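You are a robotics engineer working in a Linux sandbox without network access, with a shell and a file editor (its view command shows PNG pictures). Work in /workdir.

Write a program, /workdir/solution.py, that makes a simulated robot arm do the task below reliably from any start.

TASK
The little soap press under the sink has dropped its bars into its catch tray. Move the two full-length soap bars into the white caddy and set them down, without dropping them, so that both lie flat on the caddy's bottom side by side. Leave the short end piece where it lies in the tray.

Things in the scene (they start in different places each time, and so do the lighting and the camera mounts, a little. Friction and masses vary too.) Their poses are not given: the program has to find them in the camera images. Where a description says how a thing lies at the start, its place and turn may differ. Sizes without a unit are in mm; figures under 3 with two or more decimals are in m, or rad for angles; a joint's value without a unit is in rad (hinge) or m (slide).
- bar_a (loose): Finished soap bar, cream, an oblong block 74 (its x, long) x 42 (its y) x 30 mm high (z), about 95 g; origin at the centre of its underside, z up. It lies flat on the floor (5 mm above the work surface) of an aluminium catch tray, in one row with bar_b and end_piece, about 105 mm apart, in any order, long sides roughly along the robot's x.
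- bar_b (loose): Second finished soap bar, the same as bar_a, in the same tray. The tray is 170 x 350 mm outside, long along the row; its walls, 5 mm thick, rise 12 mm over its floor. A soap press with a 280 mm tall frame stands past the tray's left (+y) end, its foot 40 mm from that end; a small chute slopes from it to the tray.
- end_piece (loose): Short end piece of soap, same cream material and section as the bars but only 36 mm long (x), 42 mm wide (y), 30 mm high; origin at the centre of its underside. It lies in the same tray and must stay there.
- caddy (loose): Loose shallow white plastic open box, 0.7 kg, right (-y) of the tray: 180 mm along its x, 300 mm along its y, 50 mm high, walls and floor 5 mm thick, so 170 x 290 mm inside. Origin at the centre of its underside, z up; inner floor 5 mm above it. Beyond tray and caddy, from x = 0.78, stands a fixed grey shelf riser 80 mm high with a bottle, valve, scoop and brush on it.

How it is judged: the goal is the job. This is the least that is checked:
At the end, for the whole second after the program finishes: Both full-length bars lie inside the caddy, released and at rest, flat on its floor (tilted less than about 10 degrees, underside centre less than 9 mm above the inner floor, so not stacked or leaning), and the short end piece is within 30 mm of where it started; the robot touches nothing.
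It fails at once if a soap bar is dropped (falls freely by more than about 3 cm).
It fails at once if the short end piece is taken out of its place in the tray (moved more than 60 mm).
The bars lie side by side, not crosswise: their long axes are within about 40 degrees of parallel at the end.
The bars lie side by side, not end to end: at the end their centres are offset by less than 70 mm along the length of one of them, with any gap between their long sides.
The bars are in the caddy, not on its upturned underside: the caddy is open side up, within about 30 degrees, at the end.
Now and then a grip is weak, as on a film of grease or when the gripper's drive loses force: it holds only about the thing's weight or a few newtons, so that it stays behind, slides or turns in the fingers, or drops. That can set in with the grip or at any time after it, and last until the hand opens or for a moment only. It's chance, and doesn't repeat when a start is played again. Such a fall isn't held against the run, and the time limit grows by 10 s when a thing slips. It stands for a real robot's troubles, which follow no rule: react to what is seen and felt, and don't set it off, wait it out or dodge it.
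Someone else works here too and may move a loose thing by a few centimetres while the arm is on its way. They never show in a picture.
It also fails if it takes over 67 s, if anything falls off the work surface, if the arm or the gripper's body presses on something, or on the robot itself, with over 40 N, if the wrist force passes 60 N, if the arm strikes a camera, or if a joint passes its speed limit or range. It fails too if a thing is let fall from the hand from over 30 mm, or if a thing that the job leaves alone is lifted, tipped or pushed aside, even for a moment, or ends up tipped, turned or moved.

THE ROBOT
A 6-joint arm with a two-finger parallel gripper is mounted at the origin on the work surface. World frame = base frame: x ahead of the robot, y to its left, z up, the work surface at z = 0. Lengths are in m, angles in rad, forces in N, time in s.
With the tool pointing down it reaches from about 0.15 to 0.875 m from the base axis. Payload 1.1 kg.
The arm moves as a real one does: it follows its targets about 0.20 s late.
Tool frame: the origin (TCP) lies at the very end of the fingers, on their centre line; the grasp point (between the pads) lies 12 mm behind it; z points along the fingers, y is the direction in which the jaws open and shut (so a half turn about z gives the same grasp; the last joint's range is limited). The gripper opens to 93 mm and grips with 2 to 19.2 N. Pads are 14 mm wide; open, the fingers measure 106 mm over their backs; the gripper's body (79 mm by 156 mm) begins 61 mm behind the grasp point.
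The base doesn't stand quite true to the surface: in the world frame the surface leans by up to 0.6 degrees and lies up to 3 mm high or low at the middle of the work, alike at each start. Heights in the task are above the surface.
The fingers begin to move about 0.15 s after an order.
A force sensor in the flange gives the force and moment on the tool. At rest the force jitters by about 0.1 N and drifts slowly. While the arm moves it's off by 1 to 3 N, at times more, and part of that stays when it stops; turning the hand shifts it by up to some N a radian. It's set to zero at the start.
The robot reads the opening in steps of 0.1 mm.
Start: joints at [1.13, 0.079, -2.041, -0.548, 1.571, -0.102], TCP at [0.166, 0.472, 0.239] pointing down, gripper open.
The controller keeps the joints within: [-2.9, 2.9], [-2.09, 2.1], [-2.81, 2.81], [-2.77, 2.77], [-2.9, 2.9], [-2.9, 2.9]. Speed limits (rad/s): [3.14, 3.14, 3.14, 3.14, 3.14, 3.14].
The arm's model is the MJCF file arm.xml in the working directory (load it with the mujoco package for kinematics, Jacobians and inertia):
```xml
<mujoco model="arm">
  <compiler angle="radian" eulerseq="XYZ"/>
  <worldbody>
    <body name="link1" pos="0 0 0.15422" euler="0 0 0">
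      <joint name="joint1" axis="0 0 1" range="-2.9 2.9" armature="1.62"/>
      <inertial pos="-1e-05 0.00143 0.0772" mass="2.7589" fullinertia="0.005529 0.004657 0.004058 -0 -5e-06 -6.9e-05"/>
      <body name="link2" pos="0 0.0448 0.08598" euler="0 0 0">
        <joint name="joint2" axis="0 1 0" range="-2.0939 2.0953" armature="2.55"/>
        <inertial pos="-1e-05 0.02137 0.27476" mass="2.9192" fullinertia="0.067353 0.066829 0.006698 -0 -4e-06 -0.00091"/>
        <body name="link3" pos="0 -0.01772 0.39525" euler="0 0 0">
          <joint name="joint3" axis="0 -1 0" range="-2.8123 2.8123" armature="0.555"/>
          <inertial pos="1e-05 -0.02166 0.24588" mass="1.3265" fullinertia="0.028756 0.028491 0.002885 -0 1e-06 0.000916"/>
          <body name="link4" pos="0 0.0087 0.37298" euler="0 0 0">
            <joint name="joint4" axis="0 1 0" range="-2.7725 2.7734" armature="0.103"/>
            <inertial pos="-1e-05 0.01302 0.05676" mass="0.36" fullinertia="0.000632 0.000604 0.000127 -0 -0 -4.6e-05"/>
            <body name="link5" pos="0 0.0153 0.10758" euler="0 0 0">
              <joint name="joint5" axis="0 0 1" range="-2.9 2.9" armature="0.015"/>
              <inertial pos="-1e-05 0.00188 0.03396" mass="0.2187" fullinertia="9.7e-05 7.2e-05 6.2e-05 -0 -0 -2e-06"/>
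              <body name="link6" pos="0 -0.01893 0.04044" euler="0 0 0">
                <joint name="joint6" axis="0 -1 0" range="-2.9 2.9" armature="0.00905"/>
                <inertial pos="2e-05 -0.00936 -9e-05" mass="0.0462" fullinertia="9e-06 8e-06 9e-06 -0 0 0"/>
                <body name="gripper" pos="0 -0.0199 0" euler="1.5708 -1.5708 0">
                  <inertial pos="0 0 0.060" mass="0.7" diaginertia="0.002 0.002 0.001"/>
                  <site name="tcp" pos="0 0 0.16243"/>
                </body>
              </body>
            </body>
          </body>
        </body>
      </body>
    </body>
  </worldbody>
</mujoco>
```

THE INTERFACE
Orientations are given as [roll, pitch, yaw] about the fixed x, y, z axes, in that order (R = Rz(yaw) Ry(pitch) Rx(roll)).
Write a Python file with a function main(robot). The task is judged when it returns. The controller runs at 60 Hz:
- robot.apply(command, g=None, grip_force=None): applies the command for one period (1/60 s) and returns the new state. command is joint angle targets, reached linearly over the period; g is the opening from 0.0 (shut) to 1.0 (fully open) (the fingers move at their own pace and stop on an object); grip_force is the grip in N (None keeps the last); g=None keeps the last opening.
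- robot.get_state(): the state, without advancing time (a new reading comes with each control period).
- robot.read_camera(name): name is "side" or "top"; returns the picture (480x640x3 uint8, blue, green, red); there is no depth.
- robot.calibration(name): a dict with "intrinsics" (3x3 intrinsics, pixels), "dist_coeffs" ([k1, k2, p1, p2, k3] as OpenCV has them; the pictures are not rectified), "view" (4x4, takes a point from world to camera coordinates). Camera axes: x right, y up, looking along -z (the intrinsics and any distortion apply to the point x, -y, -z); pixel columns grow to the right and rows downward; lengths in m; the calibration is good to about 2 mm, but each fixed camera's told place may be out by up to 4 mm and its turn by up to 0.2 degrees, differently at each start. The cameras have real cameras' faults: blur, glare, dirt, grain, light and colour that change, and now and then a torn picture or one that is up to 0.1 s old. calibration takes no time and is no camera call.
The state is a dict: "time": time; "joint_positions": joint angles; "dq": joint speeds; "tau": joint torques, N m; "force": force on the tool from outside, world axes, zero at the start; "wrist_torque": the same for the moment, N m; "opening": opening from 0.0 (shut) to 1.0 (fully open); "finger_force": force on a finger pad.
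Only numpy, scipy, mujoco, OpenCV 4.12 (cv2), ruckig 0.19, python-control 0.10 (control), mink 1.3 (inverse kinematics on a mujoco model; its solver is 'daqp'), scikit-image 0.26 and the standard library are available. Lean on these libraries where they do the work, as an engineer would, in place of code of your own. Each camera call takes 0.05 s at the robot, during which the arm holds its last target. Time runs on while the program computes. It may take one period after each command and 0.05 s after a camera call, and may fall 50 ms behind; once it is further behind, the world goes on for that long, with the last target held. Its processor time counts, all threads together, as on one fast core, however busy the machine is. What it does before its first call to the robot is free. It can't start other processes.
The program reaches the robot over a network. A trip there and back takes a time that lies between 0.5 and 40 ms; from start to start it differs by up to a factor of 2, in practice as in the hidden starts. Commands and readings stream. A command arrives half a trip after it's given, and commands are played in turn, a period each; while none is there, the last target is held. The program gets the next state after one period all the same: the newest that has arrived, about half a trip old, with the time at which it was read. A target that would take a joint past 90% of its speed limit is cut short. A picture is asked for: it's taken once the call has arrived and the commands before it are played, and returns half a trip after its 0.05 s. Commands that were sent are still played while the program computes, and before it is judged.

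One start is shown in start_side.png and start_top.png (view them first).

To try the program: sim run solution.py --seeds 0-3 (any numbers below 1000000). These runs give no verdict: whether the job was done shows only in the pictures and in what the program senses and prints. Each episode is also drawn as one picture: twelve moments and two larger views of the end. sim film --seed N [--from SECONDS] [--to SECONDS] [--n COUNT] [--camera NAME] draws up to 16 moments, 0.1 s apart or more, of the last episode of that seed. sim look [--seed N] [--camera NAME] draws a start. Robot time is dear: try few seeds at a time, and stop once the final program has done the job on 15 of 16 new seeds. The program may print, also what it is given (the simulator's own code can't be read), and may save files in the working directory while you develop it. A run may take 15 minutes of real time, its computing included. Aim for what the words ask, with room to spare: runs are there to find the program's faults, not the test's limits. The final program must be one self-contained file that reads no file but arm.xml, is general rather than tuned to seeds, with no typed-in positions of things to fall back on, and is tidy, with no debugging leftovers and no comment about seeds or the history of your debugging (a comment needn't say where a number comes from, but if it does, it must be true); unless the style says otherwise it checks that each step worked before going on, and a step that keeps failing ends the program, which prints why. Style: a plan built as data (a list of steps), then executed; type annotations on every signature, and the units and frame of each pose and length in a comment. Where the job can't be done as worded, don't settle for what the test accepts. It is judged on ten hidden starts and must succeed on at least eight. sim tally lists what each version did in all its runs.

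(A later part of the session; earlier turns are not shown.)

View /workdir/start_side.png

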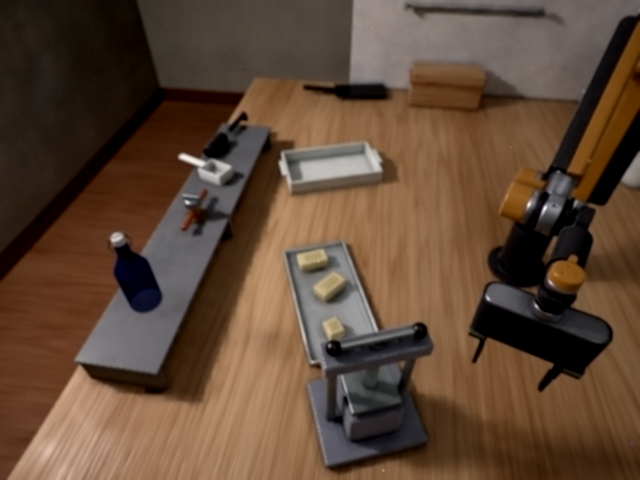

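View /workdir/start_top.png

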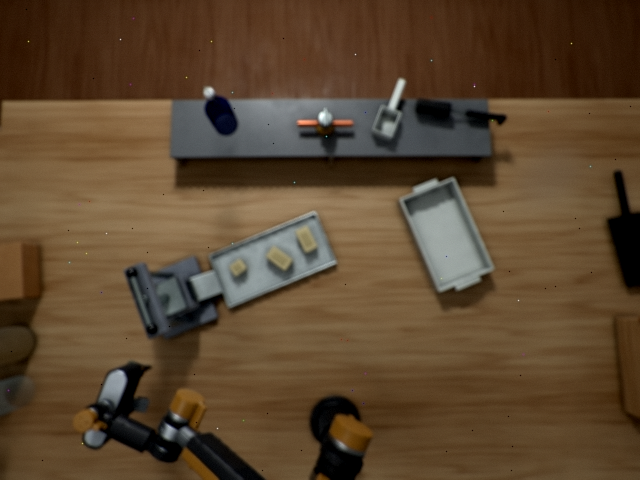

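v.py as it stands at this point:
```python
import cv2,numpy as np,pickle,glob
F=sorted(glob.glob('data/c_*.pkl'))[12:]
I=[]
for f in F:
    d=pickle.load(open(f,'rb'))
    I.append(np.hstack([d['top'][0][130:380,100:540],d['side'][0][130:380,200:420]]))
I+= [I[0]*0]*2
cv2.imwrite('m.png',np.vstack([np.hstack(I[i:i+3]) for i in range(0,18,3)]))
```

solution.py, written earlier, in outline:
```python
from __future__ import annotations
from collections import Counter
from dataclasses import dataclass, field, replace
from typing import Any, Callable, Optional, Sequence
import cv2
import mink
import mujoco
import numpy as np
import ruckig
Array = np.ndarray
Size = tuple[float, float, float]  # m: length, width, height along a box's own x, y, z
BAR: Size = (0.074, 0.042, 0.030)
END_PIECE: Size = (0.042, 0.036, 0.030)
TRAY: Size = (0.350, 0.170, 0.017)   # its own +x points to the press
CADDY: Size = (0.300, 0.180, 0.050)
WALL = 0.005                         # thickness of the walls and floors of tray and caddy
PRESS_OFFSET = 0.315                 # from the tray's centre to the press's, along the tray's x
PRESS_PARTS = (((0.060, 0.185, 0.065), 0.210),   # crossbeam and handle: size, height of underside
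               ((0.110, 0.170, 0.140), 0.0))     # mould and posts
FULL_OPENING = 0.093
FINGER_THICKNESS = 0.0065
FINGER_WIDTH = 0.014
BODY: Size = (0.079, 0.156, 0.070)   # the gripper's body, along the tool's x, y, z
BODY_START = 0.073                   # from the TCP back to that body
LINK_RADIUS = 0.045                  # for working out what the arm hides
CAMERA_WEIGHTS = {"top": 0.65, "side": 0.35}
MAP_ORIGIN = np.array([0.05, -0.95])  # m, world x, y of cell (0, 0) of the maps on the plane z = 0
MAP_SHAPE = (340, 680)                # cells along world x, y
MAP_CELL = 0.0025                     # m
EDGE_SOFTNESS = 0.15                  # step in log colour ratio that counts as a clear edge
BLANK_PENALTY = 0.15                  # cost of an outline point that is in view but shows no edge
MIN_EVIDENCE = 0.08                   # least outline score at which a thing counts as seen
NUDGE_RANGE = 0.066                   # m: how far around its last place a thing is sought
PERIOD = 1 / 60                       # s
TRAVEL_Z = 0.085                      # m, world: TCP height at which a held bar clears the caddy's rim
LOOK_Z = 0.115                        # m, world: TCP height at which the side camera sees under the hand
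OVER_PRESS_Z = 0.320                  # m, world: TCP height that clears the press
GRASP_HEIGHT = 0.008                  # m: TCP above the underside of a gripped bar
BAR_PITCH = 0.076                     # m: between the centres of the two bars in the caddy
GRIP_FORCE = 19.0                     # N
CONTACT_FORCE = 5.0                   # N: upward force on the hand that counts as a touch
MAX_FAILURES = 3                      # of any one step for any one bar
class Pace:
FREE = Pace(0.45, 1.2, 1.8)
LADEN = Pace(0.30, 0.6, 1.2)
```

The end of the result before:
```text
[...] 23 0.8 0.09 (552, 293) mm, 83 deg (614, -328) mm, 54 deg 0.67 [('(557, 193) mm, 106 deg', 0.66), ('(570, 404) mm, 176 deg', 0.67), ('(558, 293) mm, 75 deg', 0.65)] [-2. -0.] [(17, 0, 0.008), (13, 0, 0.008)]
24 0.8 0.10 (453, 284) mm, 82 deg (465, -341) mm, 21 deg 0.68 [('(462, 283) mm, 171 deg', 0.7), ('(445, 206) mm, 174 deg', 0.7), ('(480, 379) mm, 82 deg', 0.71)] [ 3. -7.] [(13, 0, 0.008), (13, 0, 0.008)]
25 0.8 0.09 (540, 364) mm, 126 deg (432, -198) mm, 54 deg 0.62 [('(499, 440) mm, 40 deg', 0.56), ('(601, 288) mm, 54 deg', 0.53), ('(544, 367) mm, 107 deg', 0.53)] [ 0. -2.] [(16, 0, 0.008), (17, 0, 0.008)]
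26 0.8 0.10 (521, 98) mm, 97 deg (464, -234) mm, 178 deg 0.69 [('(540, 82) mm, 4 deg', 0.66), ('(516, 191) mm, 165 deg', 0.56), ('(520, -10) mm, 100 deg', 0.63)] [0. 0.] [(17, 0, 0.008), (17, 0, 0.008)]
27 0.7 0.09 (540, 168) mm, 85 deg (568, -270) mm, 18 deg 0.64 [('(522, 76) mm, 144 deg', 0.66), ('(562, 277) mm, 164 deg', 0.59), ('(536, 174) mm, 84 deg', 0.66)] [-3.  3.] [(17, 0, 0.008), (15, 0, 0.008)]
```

```bash
cd /workdir; cat > v.py <<'E'
import pickle,glob,time,sys
from solution import *
F=sorted(glob.glob('data/c_*.pkl'));rows=[]
for k in (9,11,18,25,5):
    d=pickle.load(open(F[k],'rb'))
    views=[Camera(n,d['cal'][n]).view(d[n],[]) for n in CAMERA_WEIGHTS]
    tray,caddy=find_containers(views)
    cues=[v.soap_cue(tray,caddy) for v in views]
    P=find_soap(cues,tray);align_cameras(cues,P);P=[refine(cues,p,.002).box for p in P]
    row=[]
    for c in cues:
      for im in (cv2.remap(np.median(d[c.camera.name],0).astype(np.uint8),c.camera.pixels,None,1),np.dstack([np.clip(c.layers[...,0]*400+60,0,255).astype(np.uint8)]*3)):
        im=cv2.resize(im,None,fx=4,fy=4,interpolation=cv2.INTER_CUBIC)
        for b in P:
            k8=b.corners();h=cv2.convexHull(c.camera.cells(k8[:,:2],k8[:,2]))*4+1.5
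            cv2.polylines(im,[h.round().astype(np.int32)],True,(0,0,255))
        u,v=(c.camera.cells(tray.xy[None],np.zeros(1))[0]*4).astype(int)
        row.append(im[v-150:v+150,u-245:u+245])
    rows.append(np.hstack(row))
cv2.imwrite('m.png',np.vstack(rows))
E
python v.py; sim run dev.py --seeds 0-1
```

View /workdir/m.png

```text
seed 0: ran (35.38 s, 1.18 s of it while the program computed)
  peaks (forces smoothed over 0.04 s; joint_speed as a share of its limit): {'wrist_N': 11.97, 'joint_speed': 0.32}
  printed:
      0.0 s  tray (544, 175) mm, 75 deg; caddy (575, -310) mm, 103 deg; bars and end piece: (553, 185) mm, 6 deg; (525, 94) mm, 33 deg; (581, 270) mm, 61 deg
       0.0 survey -1 [166.1 471.4 238.1] err [0. 0. 0. 0.] op 93.0 F [0. 0. 0.] 
       2.7 approach 1 [376.9 180.6 115.9] err [-0.9  1.1  0.9  2.4] op 93.0 F [ 4.7 -2.2 -0.3] 
       4.6 hover 1 [524.1  95.1 115.1] err [-0.9  0.6  0.1  0.1] op 76.0 F [ 4.4 -2.4 -0.3] clr 17.0 turn 0.0 h 8
       7.6 descend 1 [524.7  94.5  13.3] err [-0.2 -0.   0.3  0. ] op 76.0 F [ 5.3 -2.4 -0.1] 
       8.0 grip 1 [525.   94.4  13.1] err [ 0.1 -0.1  0.1 -0. ] op 41.9 F [ 5.3 -2.5 -0.5] 
       9.1 lift 1 [524.6  94.4  83.9] err [-0.3 -0.1 -1.1 -0. ] op 41.9 F [ 4.  -2.8 -1.3] 
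       11.2 carry 1 [ 581.1 -336.    86.3] err [-2.  10.9  1.3  7.6] op 41.9 F [ 6.1 -4.9 -1.2] 
       12.2 aim 1 [ 583.2 -346.9   85. ] err [0.  0.1 0.  0.1] op 41.9 F [ 6.7 -4.7 -1.5] 
       15.2 set_down 1 [ 585.6 -348.7   15.2] err [ 2.5 -1.8 -0.   0. ] op 41.9 F [ 3.1 -3.6 10.8] 
       16.6 release 1 [ 583.2 -347.   103.8] err [  0.   -0.  -11.2   0. ] op 62.0 F [ 5.6 -5.2  0.1] 
       18.1 approach 0 [554.  -66.6 115. ] err [ 0.1 -1.3 -0.  -0.5] op 93.0 F [ 6.8 -6.4  0.3] 
       20.1 hover 0 [553.  182.4 115.3] err [-0.1 -1.5  0.3 -0.5] op 76.0 F [ 6.8 -6.1  0.2] clr 17.0 turn 0.0 h 8
       23.1 descend 0 [552.8 184.   13.2] err [-0.3 -0.   0.2  0. ] op 76.0 F [ 6.3 -6.4  0.4] 
       23.5 grip 0 [553.1 184.1  13.1] err [-0.   0.1  0.1  0.1] op 41.9 F [ 6.  -5.6  0.7] 
       24.6 lift 0 [552.8 184.   83.8] err [-0.3  0.  -1.2  0.1] op 41.9 F [ 5.7 -5.1 -1.1] 
       26.8 carry 0 [ 567.7 -261.7   86. ] err [-0.8 12.7  1.  -5.2] op 41.9 F [ 5.4 -6.4 -1.4] 
       27.7 aim 0 [ 568.4 -274.3   85. ] err [-0.   0.   0.   0.1] op 41.9 F [ 6.5 -4.6 -1.5] 
       30.7 set_down 0 [ 571.2 -275.9   15.4] err [ 2.7 -1.5  0.   0. ] op 41.9 F [ 3.9 -3.6 11.7] 
       32.1 release 0 [ 568.4 -274.3  103.8] err [ -0.1   0.1 -11.2   0. ] op 62.0 F [ 5.8 -5.   0.1] 
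     33.3 s  both bars lie in the caddy: (571, -277) mm, 11 deg; (586, -348) mm, 12 deg
       33.3 inspect -1 [ 405.8 -309.8  114.9] err [ 1.1  0.2 -0.1  0.4] op 62.0 F [ 6.9 -4.7 -0.2] 
    data/r_1799218987277165802.pkl
seed 1: ran (41.59 s, 1.59 s of it while the program computed)
  peaks (forces smoothed over 0.04 s; joint_speed as a share of its limit): {'wrist_N': 12.5, 'joint_speed': 0.56}
  printed:
      0.0 s  tray (526, 357) mm, 84 deg; caddy (525, -271) mm, 103 deg; bars and end piece: (544, 458) mm, 132 deg; (524, 249) mm, 175 deg; (528, 354) mm, 84 deg
       0.0 survey -1 [166.1 471.4 238.1] err [0. 0. 0. 0.] op 93.0 F [0. 0. 0.] 
       2.7 approach 1 [376.4 334.6 115.7] err [-0.8  0.4  0.7  3.4] op 93.0 F [-7.1  0.5  0.2] 
       4.6 hover 1 [523.3 250.7 115.1] err [-1.1  0.8  0.1  0.4] op 76.0 F [-6.8  0.4  0.1] clr 16.4 turn 0.0 h 8
       7.6 descend 1 [524.2 249.9  13.2] err [-0.2 -0.1  0.2  0. ] op 76.0 F [-7.4  0.9  0.2] 
       8.0 grip 1 [524.5 249.9  13.1] err [ 0.1 -0.   0.1 -0.1] op 41.9 F [-6.4 -0.1  1.1] 
       9.2 lift 1 [524.1 249.8  83.8] err [-0.3 -0.1 -1.2 -0.1] op 41.9 F [-6.6 -0.1 -0.8] 
       11.6 carry 1 [ 532.8 -295.5   86.2] err [ -0.7  12.5   1.2 -10.4] op 41.9 F [-5.6 -1.6 -1.3] 
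       12.6 aim 1 [ 533.5 -308.    85. ] err [0.  0.  0.  0.1] op 41.9 F [-5.  -0.7 -0.6] 
       15.5 set_down 1 [ 536.  -309.6   16. ] err [ 2.5 -1.6  0.   0.1] op 41.9 F [-7.9  1.3 11.8] 
       16.9 release 1 [ 533.4 -307.9  103.9] err [ -0.1   0.1 -11.1   0. ] op 62.0 F [-4.5 -0.4  0.7] 
       19.0 approach 0 [543.7 206.9 115.4] err [ 0.1 -1.2  0.4  0. ] op 93.0 F [-8.6  3.3  0.2] 
     21.1 s  piece 2 has moved to (522, 368) mm, 131 deg
       21.1 hover 0 [543.7 457.1 115.1] err [ 0.1 -1.   0.1 -0.3] op 76.0 F [-8.9  3.3 -0. ] clr 17.0 turn 0.0 h 8
     21.1 s  hover bar 0 failed: the soap was moved
     23.0 s  piece 2 has moved to (527, 355) mm, 84 deg
       23.0 approach 0 [374.8 458.1 114.7] err [ 1.2 -0.  -0.3 -0.4] op 93.0 F [-8.5  4.8  0.4] 
       24.9 hover 0 [542.  458.5 115.4] err [-1.   0.3  0.4  0.6] op 76.0 F [-8.7  4.1 -0.3] clr 17.0 turn 0.0 h 8
       27.9 descend 0 [542.7 458.   13.2] err [-0.2 -0.1  0.2  0. ] op 76.0 F [-8.6  4.3  0. ] 
       28.3 grip 0 [543.  458.2  13.1] err [0.  0.  0.1 0.1] op 41.9 F [-8.4  4.   0.5] 
       29.4 lift 0 [542.7 458.   83.7] err [-0.2 -0.2 -1.3  0.1] op 41.9 F [-9.   4.1 -1.1] 
       33.1 carry 0 [ 522.  -214.5   85.9] err [  2.5  12.8   0.9 -25.3] op 41.9 F [-6.2 -1.5 -0.6] 
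       34.1 aim 0 [ 519.5 -227.3   85. ] err [ 0.   0.  -0.   0.1] op 41.9 F [-5.9 -0.2 -1.2] 
       36.9 set_down 0 [ 521.8 -228.5   16.8] err [ 2.3 -1.2  0.   0.1] op 41.9 F [-8.6  0.8 11.7] 
       38.3 release 0 [ 519.3 -227.2  102.4] err [ -0.2   0.1 -12.6   0. ] op 62.0 F [-6.7 -0.9  0.9] 
     39.5 s  both bars lie in the caddy: (524, -223) mm, 13 deg; (537, -303) mm, 5 deg
       39.5 inspect -1 [ 355.7 -270.8  114.9] err [ 1.   0.2 -0.1  0.5] op 62.0 F [-5.5 -0.1  0.8] 
    data/r_1799219000988798505.pkl
seed 0 drawn, picture: /workdir/pics/film_30_0.png
seed 1 drawn, picture: /workdir/pics/film_30_1.png
2 run
```

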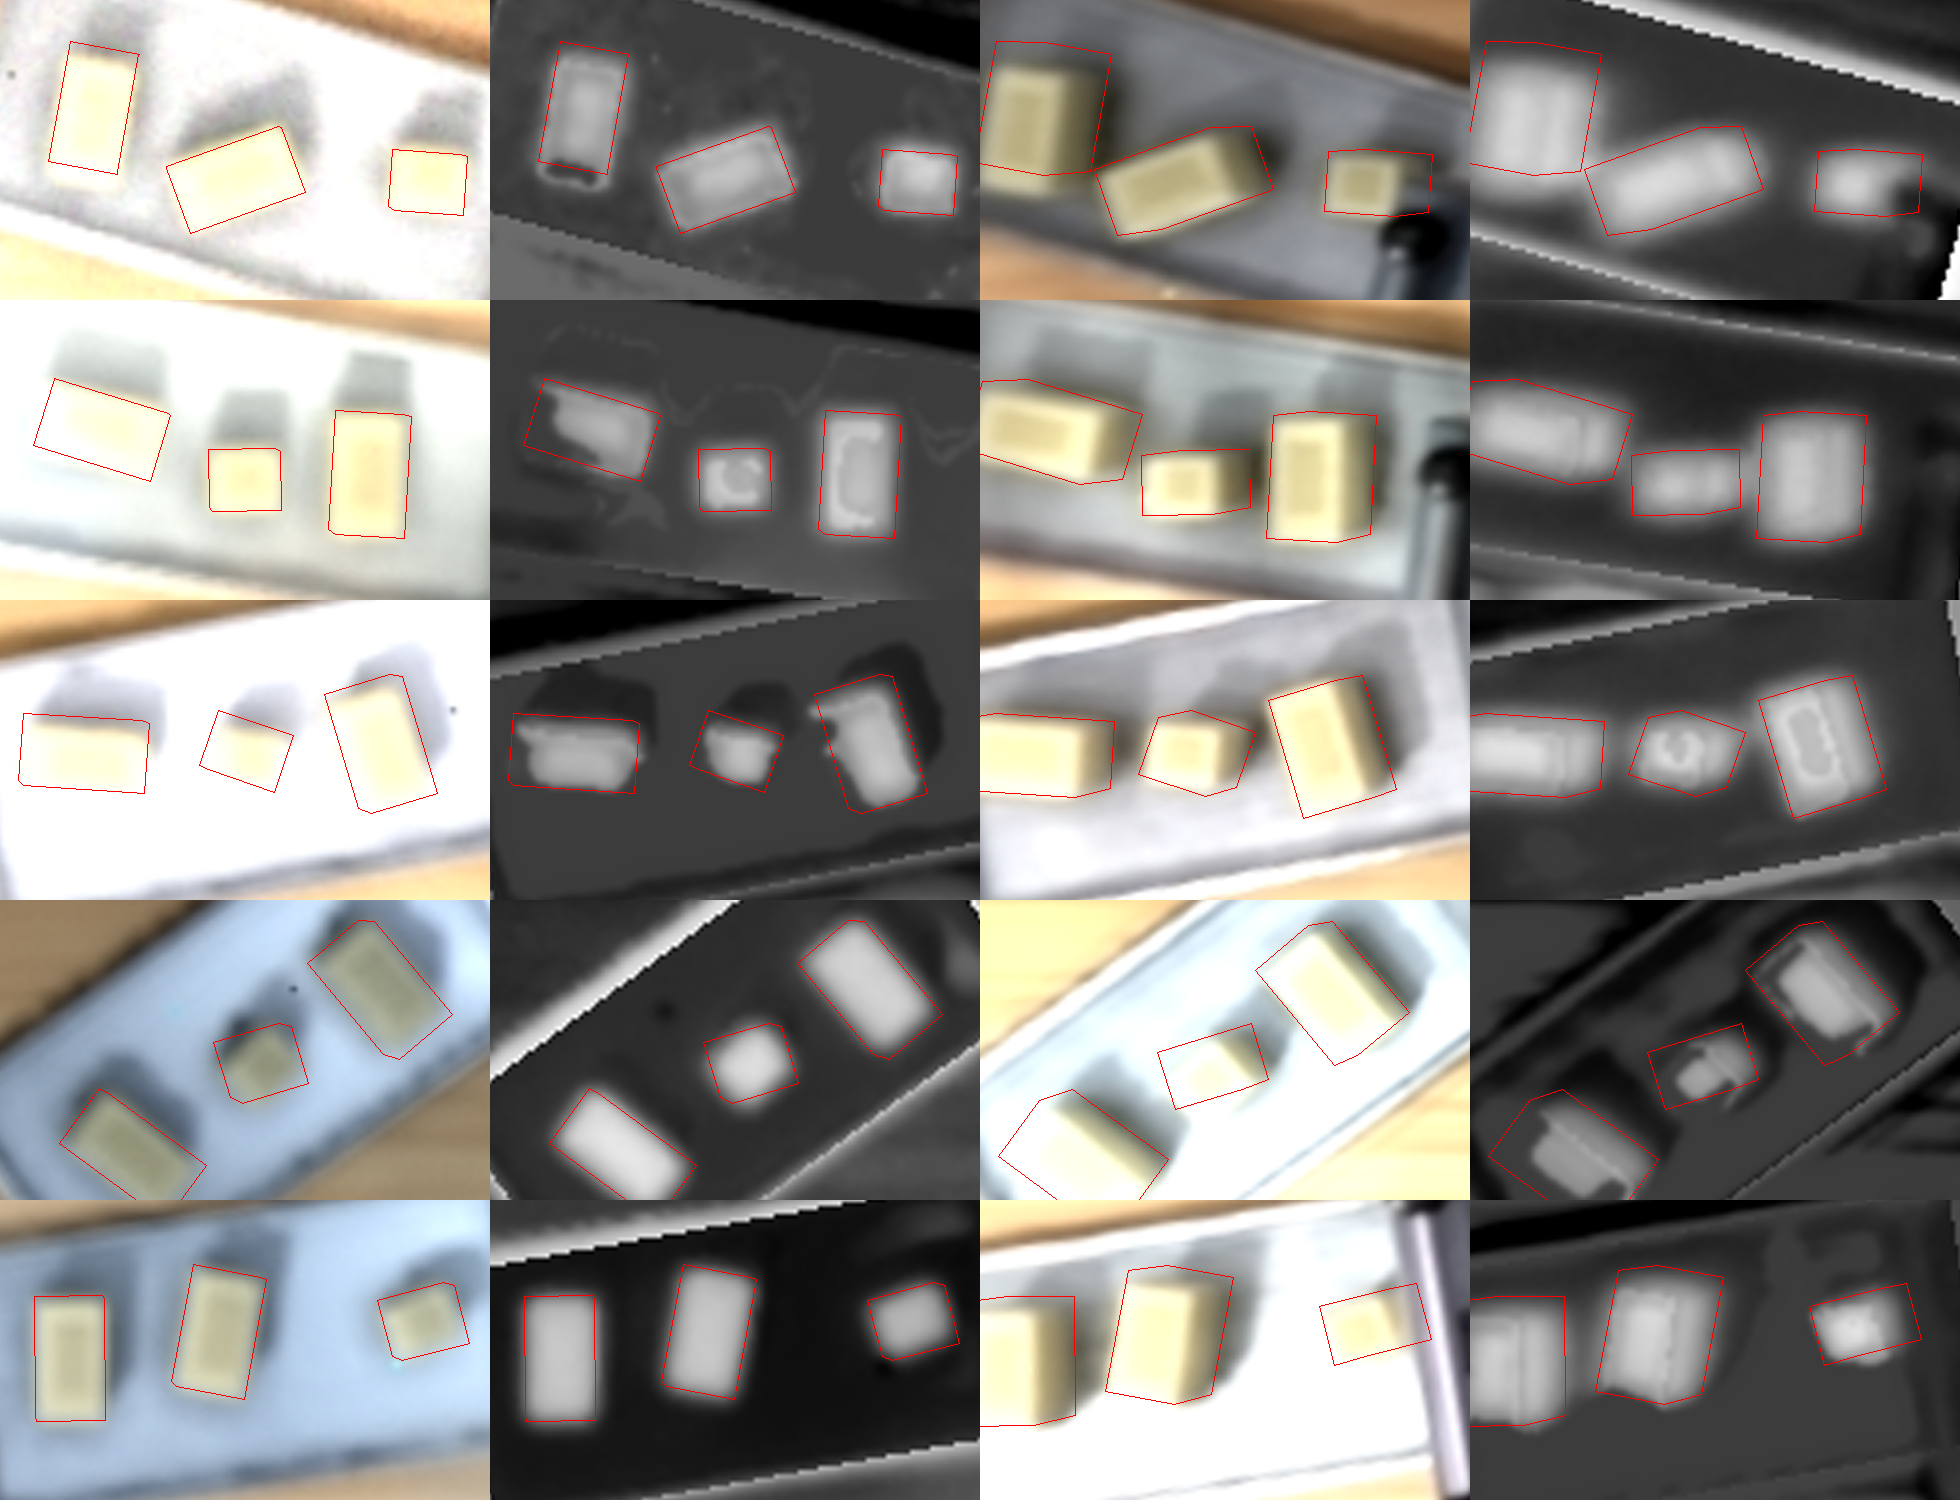

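View /workdir/pics/film_30_1.png

```bash
cd /workdir; cat > lg.py <<'E'
import pickle,sys,mujoco,numpy as np
m=mujoco.MjModel.from_xml_path('arm.xml');D=mujoco.MjData(m)
def fk(q):
    D.qpos[:]=q;mujoco.mj_kinematics(m,D);return D.site_xpos[0].copy()*1e3
d=pickle.load(open(sys.argv[1],'rb'));a,b,n=float(sys.argv[2]),float(sys.argv[3]),int(sys.argv[4])
for q,s in d['log'][::n]:
    if a<s['time']<b: print('%.2f'%s['time'],fk(q).round(1),fk(s['joint_positions']).round(1),s['force'].round(1),s['wrist_torque'].round(2),'%.1f %.1f'%(s['opening']*93,s['finger_force']))
E
python lg.py data/r_1799219000988798505.pkl 12.6 16.4 4;python lg.py data/r_1799219000988798505.pkl 7.4 8.6 3
```

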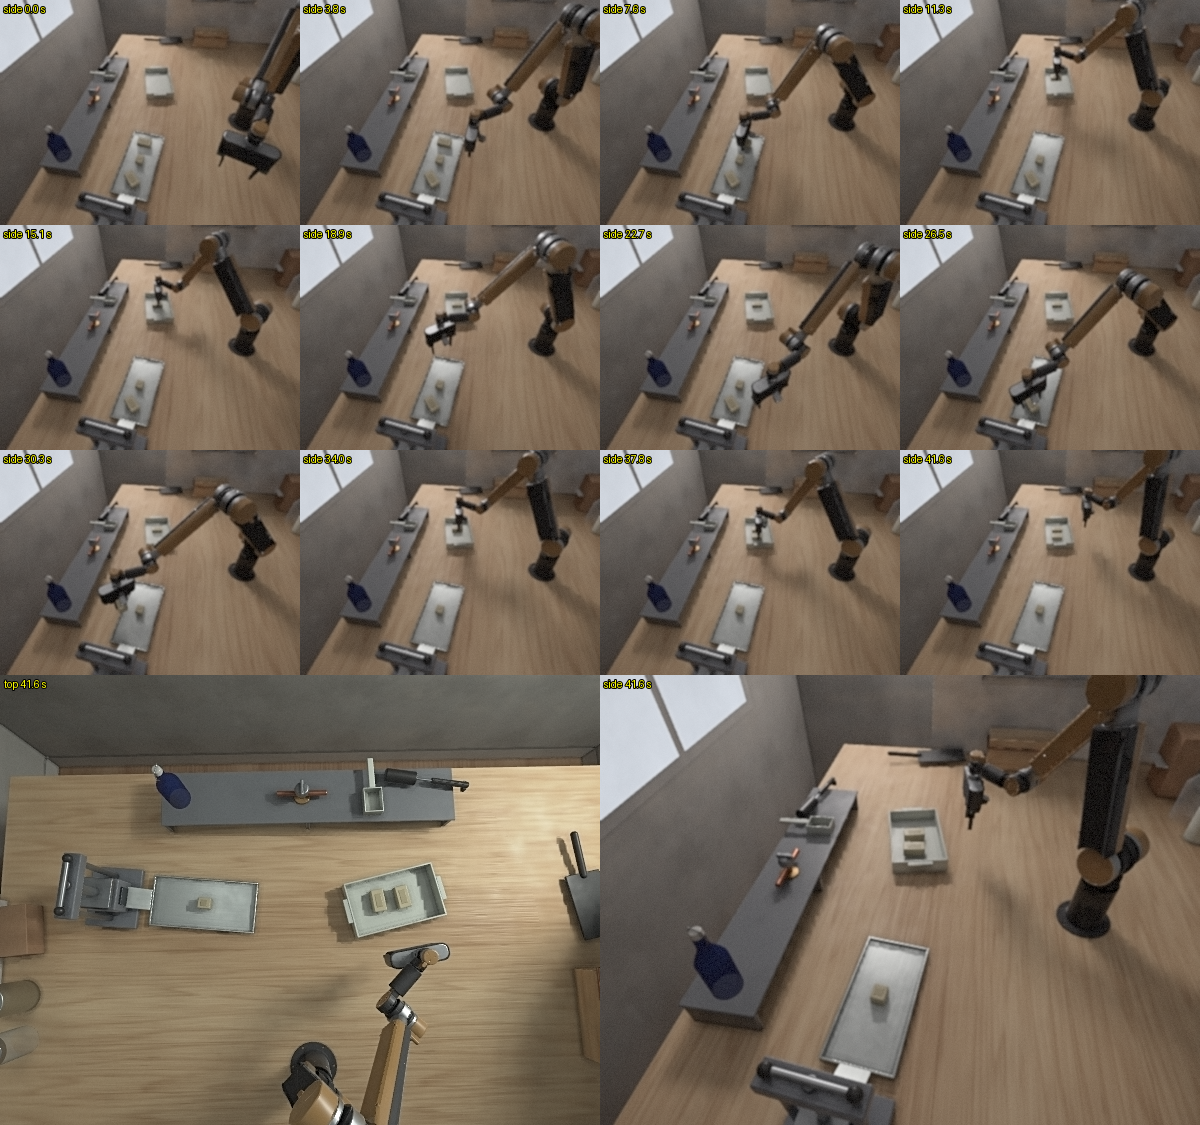

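```text
12.66 [ 533.5 -308.    84.3] [ 533.5 -308.    85. ] [-5.5 -0.6 -0.4] [-0.02  0.02 -0.01] 41.9 19.0
12.72 [ 533.5 -308.    82.2] [ 533.5 -308.    85. ] [-5.3 -0.6 -0.4] [-0.01  0.01 -0.02] 41.9 19.0
12.79 [ 533.5 -308.    79. ] [ 533.5 -308.    84.8] [-5.6 -0.5 -0.2] [-0.02  0.02 -0.01] 41.9 19.0
12.86 [ 533.5 -308.    75.6] [ 533.5 -308.    84. ] [-5.3 -0.3 -0.5] [-0.01  0.02 -0.01] 41.9 19.0
12.93 [ 533.5 -308.    72.3] [ 533.8 -308.2   82.6] [-4.5 -0.4 -0.1] [-0.02  0.03 -0.01] 41.9 19.0
12.99 [ 533.5 -308.    69. ] [ 534.1 -308.4   80.3] [-4.4 -1.6 -0.3] [-0.02  0.02 -0.03] 41.9 19.0
13.06 [ 533.5 -308.    65.6] [ 534.3 -308.5   77.5] [-5.5 -0.1 -0.6] [-0.01  0.02 -0.01] 41.9 19.0
13.12 [ 533.5 -308.    62.3] [ 534.1 -308.4   74.1] [-4.9  0.1 -0.1] [-0.01  0.02 -0.01] 41.9 19.0
13.19 [ 533.5 -308.    59. ] [ 533.9 -308.3   70.6] [-5.9 -0.2 -0.4] [-0.01  0.01 -0.01] 41.9 19.0
13.26 [ 533.5 -308.    55.6] [ 533.7 -308.2   67.2] [-4.4  0.6 -1. ] [-0.    0.02 -0.01] 41.9 19.0
13.32 [ 533.5 -308.    52.3] [ 533.7 -308.1   63.9] [-4.4  0.2 -1.1] [-0.01  0.01 -0.01] 41.9 19.0
13.39 [ 533.5 -308.    49. ] [ 533.6 -308.1   60.5] [-5.4  0.1 -0.9] [-0.01  0.01 -0.02] 41.9 19.0
13.46 [ 533.5 -308.    45.6] [ 533.6 -308.1   57.2] [-5.  -0.5 -0.2] [-0.01 -0.    0.  ] 41.9 19.0
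13.53 [ 533.5 -308.    42.3] [ 533.6 -308.1   53.9] [-4.8 -0.5 -1.6] [-0.01  0.02 -0.01] 41.9 19.0
13.59 [ 533.5 -308.    39. ] [ 533.6 -308.1   50.6] [-5.4 -1.5 -1.3] [-0.01  0.02 -0.02] 41.9 19.0
13.66 [ 533.5 -308.    35.6] [ 533.6 -308.1   47.2] [-4.3 -0.5 -0.4] [-0.02  0.01 -0.01] 41.9 19.0
13.72 [ 533.5 -308.    32.3] [ 533.6 -308.1   43.9] [-5.3 -0.2 -1.6] [-0.    0.03 -0.01] 41.9 19.0
13.79 [ 533.5 -308.    29. ] [ 533.6 -308.    40.6] [-4.4 -0.5 -1.4] [-0.01  0.03 -0.  ] 41.9 19.0
13.86 [ 533.5 -308.    26.3] [ 533.6 -308.    37.2] [-5.1  0.1 -1.8] [-0.02  0.02 -0.  ] 41.9 19.0
13.93 [ 533.5 -308.    25.1] [ 533.5 -308.    33.9] [-5.4 -0.2 -1.3] [-0.01  0.02 -0.02] 41.9 19.0
13.99 [ 533.5 -308.    25. ] [ 533.4 -308.    30.7] [-4.2 -0.7 -0.6] [-0.03  0.01 -0.02] 41.9 19.0
14.06 [ 533.5 -308.    25. ] [ 533.3 -307.9   28. ] [-5.  -0.3 -0.7] [-0.01  0.01 -0.  ] 41.9 19.0
14.12 [ 533.5 -308.    25. ] [ 533.2 -307.8   26.4] [-5.  -0.2 -0.8] [-0.    0.02 -0.  ] 41.9 19.0
14.19 [ 533.5 -308.    25. ] [ 533.3 -307.8   25.6] [-4.6 -0.5 -0.1] [-0.01  0.02 -0.02] 41.9 19.0
14.26 [ 533.5 -308.    25. ] [ 533.3 -307.9   25.3] [-5.  -0.6 -0.4] [-0.    0.01 -0.01] 41.9 19.0
14.32 [ 533.5 -308.    24.6] [ 533.3 -307.9   25.2] [-5.1 -0.1 -0.5] [-0.02  0.01 -0.01] 41.9 19.0
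14.39 [ 533.5 -308.    23.7] [ 533.4 -307.9   25.1] [-5.2 -0.3 -0.8] [-0.01  0.01 -0.01] 41.9 19.0
14.46 [ 533.5 -308.    22.7] [ 533.4 -307.9   25. ] [-5.5  0.  -1.2] [-0.    0.01 -0.01] 41.9 19.0
14.53 [ 533.5 -308.    21.7] [ 533.4 -307.9   24.5] [-5.7  0.  -0.9] [-0.01  0.02 -0.01] 41.9 19.0
14.59 [ 533.5 -308.    20.7] [ 533.3 -307.9   23.8] [-5.   0.2 -1. ] [-0.01  0.01 -0.  ] 41.9 19.0
14.66 [ 533.5 -308.    19.7] [ 533.3 -307.8   22.8] [-5.1 -0.1 -0.8] [-0.    0.03 -0.01] 41.9 19.0
14.72 [ 533.5 -308.    18.7] [ 533.2 -307.8   21.8] [-5.  -0.4 -0.5] [-0.02  0.   -0.01] 41.9 19.0
14.79 [ 533.5 -308.    17.7] [ 533.1 -307.7   20.8] [-4.7 -0.9 -0.7] [-0.02  0.02 -0.02] 41.9 19.0
14.86 [ 533.5 -308.    16.7] [ 533.2 -307.8   19.8] [-5.1 -0.1 -0.4] [-0.01  0.02 -0.01] 41.9 19.0
14.93 [ 533.5 -308.    15.7] [ 533.3 -307.9   18.9] [-5.7 -0.2 -0.5] [-0.01  0.01 -0.  ] 41.9 19.0
14.99 [ 533.5 -308.    14.7] [ 533.4 -307.9   18. ] [-5.2 -0.6 -0.4] [-0.02  0.01 -0.01] 41.9 19.0
15.06 [ 533.5 -308.    13.7] [ 533.4 -307.9   17. ] [-5.1 -0.3 -0.9] [-0.02  0.02 -0.02] 41.9 19.0
15.12 [ 533.5 -308.    12.7] [ 533.4 -308.    16.1] [-6.2 -1.1  0.9] [-0.    0.04 -0.02] 41.9 19.0
15.19 [ 533.5 -308.    11.7] [ 534.1 -308.4   16. ] [-6.5 -0.1  3.4] [ 0.06  0.16 -0.02] 41.9 19.0
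15.26 [ 533.5 -308.    11.2] [ 534.8 -308.8   16. ] [-7.1  0.9  7.1] [0.32 0.43 0.01] 41.9 19.0
15.32 [ 533.5 -308.    12.9] [ 535.5 -309.2   16. ] [-7.8  1.1 10.3] [0.47 0.59 0.  ] 41.9 19.0
15.39 [ 533.5 -308.    15.4] [ 536.  -309.6   16. ] [-8.   1.2 12.7] [0.56 0.67 0.  ] 41.9 19.0
15.46 [ 533.5 -308.    16. ] [ 536.  -309.6   16. ] [-7.9  1.3 12. ] [0.52 0.63 0.  ] 41.9 19.0
15.53 [ 533.5 -308.    16. ] [ 536.  -309.6   16. ] [-3.9 -0.8  6.3] [-0.02 -0.12 -0.02] 41.9 19.0
15.59 [ 533.5 -308.    16. ] [ 535.7 -309.4   16. ] [-4.5 -1.3  3.8] [-0.07 -0.1  -0.03] 41.9 19.0
15.66 [ 533.5 -308.    16. ] [ 535.4 -309.2   16. ] [-4.8 -1.   2.5] [-0.06 -0.08 -0.02] 41.9 19.0
15.72 [ 533.5 -308.    16. ] [ 534.3 -308.4   15.1] [-5.7 -0.4 -0.6] [-0.01  0.02 -0.01] 50.0 0.0
15.79 [ 533.5 -308.    16. ] [ 533.6 -307.9   14.6] [-5.4 -0.1 -0.5] [-0.    0.03 -0.01] 59.0 0.0
15.86 [ 533.5 -308.    16. ] [ 533.4 -307.8   14.7] [-6.  -0.2 -0.3] [-0.01  0.02 -0.02] 61.3 0.0
15.93 [ 533.5 -308.    16. ] [ 533.5 -307.9   15.1] [-5.8  0.1 -0.5] [-0.01  0.03 -0.01] 61.9 0.0
15.99 [ 533.5 -308.    16. ] [ 533.5 -308.    15.4] [-5.8 -0.7 -0.3] [-0.01  0.02 -0.02] 62.0 0.0
16.06 [ 533.5 -308.    16.3] [ 533.5 -308.    15.6] [-5.9 -0.9 -0.3] [-0.01  0.02 -0.02] 62.0 0.0
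16.12 [ 533.5 -308.    18.3] [ 533.5 -308.    15.8] [-6.  -0.7 -0. ] [-0.01  0.01 -0.02] 62.0 0.0
16.19 [ 533.5 -308.    23. ] [ 533.5 -308.    15.9] [-5.8 -0.8 -0. ] [-0.02  0.02 -0.03] 62.0 0.0
16.26 [ 533.5 -308.    30.3] [ 533.4 -307.9   16.5] [-5.7 -0.3 -0.1] [-0.01  0.01 -0.02] 62.0 0.0
16.32 [ 533.5 -308.    40.3] [ 533.2 -307.8   18.4] [-4.9  0.1 -0.4] [-0.01  0.02 -0.02] 62.0 0.0
16.39 [ 533.5 -308.    52.9] [ 533.1 -307.7   22.4] [-4.9 -0.  -0.9] [-0.01  0.02 -0.01] 62.0 0.0
7.44 [524.4 249.9  13. ] [523.8 249.7  14.7] [-7.7  0.7  0.3] [-0.01  0.03 -0.04] 76.0 0.0
7.49 [524.4 249.9  13. ] [523.9 249.7  13.9] [-7.4  0.6  0.4] [-0.    0.02 -0.04] 76.0 0.0
7.54 [524.4 249.9  13. ] [524.  249.8  13.5] [-7.7  0.6  0.3] [-0.02  0.03 -0.03] 76.0 0.0
7.59 [524.4 249.9  13. ] [524.1 249.8  13.3] [-7.3  0.6  0.3] [-0.02  0.01 -0.03] 76.0 0.0
7.64 [524.4 249.9  13. ] [524.2 249.9  13.2] [-7.2  0.4  0.4] [-0.01  0.02 -0.04] 76.0 0.0
7.69 [524.4 249.9  13. ] [524.3 249.9  13.2] [-7.1  0.4  0.1] [-0.02  0.02 -0.03] 76.0 0.0
7.74 [524.4 249.9  13. ] [524.3 249.9  13.2] [-6.8  0.5  0.8] [-0.02  0.02 -0.04] 76.0 0.0
7.79 [524.4 249.9  13. ] [524.4 249.9  13.2] [-6.9  0.4  0.5] [-0.02  0.01 -0.03] 76.0 0.0
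7.84 [524.4 249.9  13. ] [524.4 249.9  13.1] [-6.9  0.8  0.6] [-0.01  0.01 -0.03] 71.2 0.0
7.89 [524.4 249.9  13. ] [524.4 250.   13.1] [-6.7  0.4  0.5] [-0.01  0.02 -0.04] 59.9 0.0
7.94 [524.4 249.9  13. ] [524.4 249.8  13.1] [-6.6 -0.3  1.2] [-0.05  0.03 -0.05] 46.3 0.1
7.99 [524.4 249.9  13. ] [524.5 249.9  13.1] [-5.9 -0.1  0.7] [-0.07 -0.01 -0.04] 41.9 19.0
8.04 [524.4 249.9  13. ] [524.5 249.9  13.1] [-6.4 -0.1  1.1] [-0.04  0.01 -0.03] 41.9 19.0
8.09 [524.4 249.9  13.1] [524.5 249.9  13.1] [-6.4  0.1  1.3] [-0.04  0.03 -0.04] 41.9 19.0
8.14 [524.4 249.9  14. ] [524.4 249.9  13.1] [-6.3  0.2  1.1] [-0.03  0.02 -0.04] 41.9 19.0
8.19 [524.4 249.9  16.2] [524.5 249.9  13.1] [-6.5  0.4  1. ] [-0.04  0.02 -0.03] 41.9 19.0
8.24 [524.4 249.9  20. ] [524.5 249.9  13.1] [-6.5  0.1  1.2] [-0.04  0.03 -0.03] 41.9 19.0
8.29 [524.4 249.9  25.3] [524.4 249.9  13.1] [-6.   0.5  1.2] [-0.02 -0.04 -0.03] 41.9 19.0
8.34 [524.4 249.9  32. ] [524.  249.7  13.3] [-6.1 -0.3 -1.1] [-0.02  0.03 -0.04] 41.9 19.0
8.39 [524.4 249.9  40.1] [523.8 249.7  14.9] [-7.   0.4 -1.2] [-0.02  0.03 -0.03] 41.9 19.0
8.44 [524.4 249.9  49. ] [524.1 249.8  18.2] [-7.2  0.7 -2.4] [-0.01  0.04 -0.02] 41.9 19.0
8.49 [524.4 249.9  57.9] [524.3 249.9  23.2] [-6.1  0.7 -2.3] [-0.01  0.02 -0.04] 41.9 19.0
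8.54 [524.4 249.9  66. ] [524.5 249.9  29.4] [-7.2  1.1 -2.5] [-0.02  0.04 -0.05] 41.9 19.0
8.59 [524.4 249.9  72.7] [524.6 250.   36.7] [-7.3  1.6 -1.9] [-0.01  0.02 -0.02] 41.9 19.0
```

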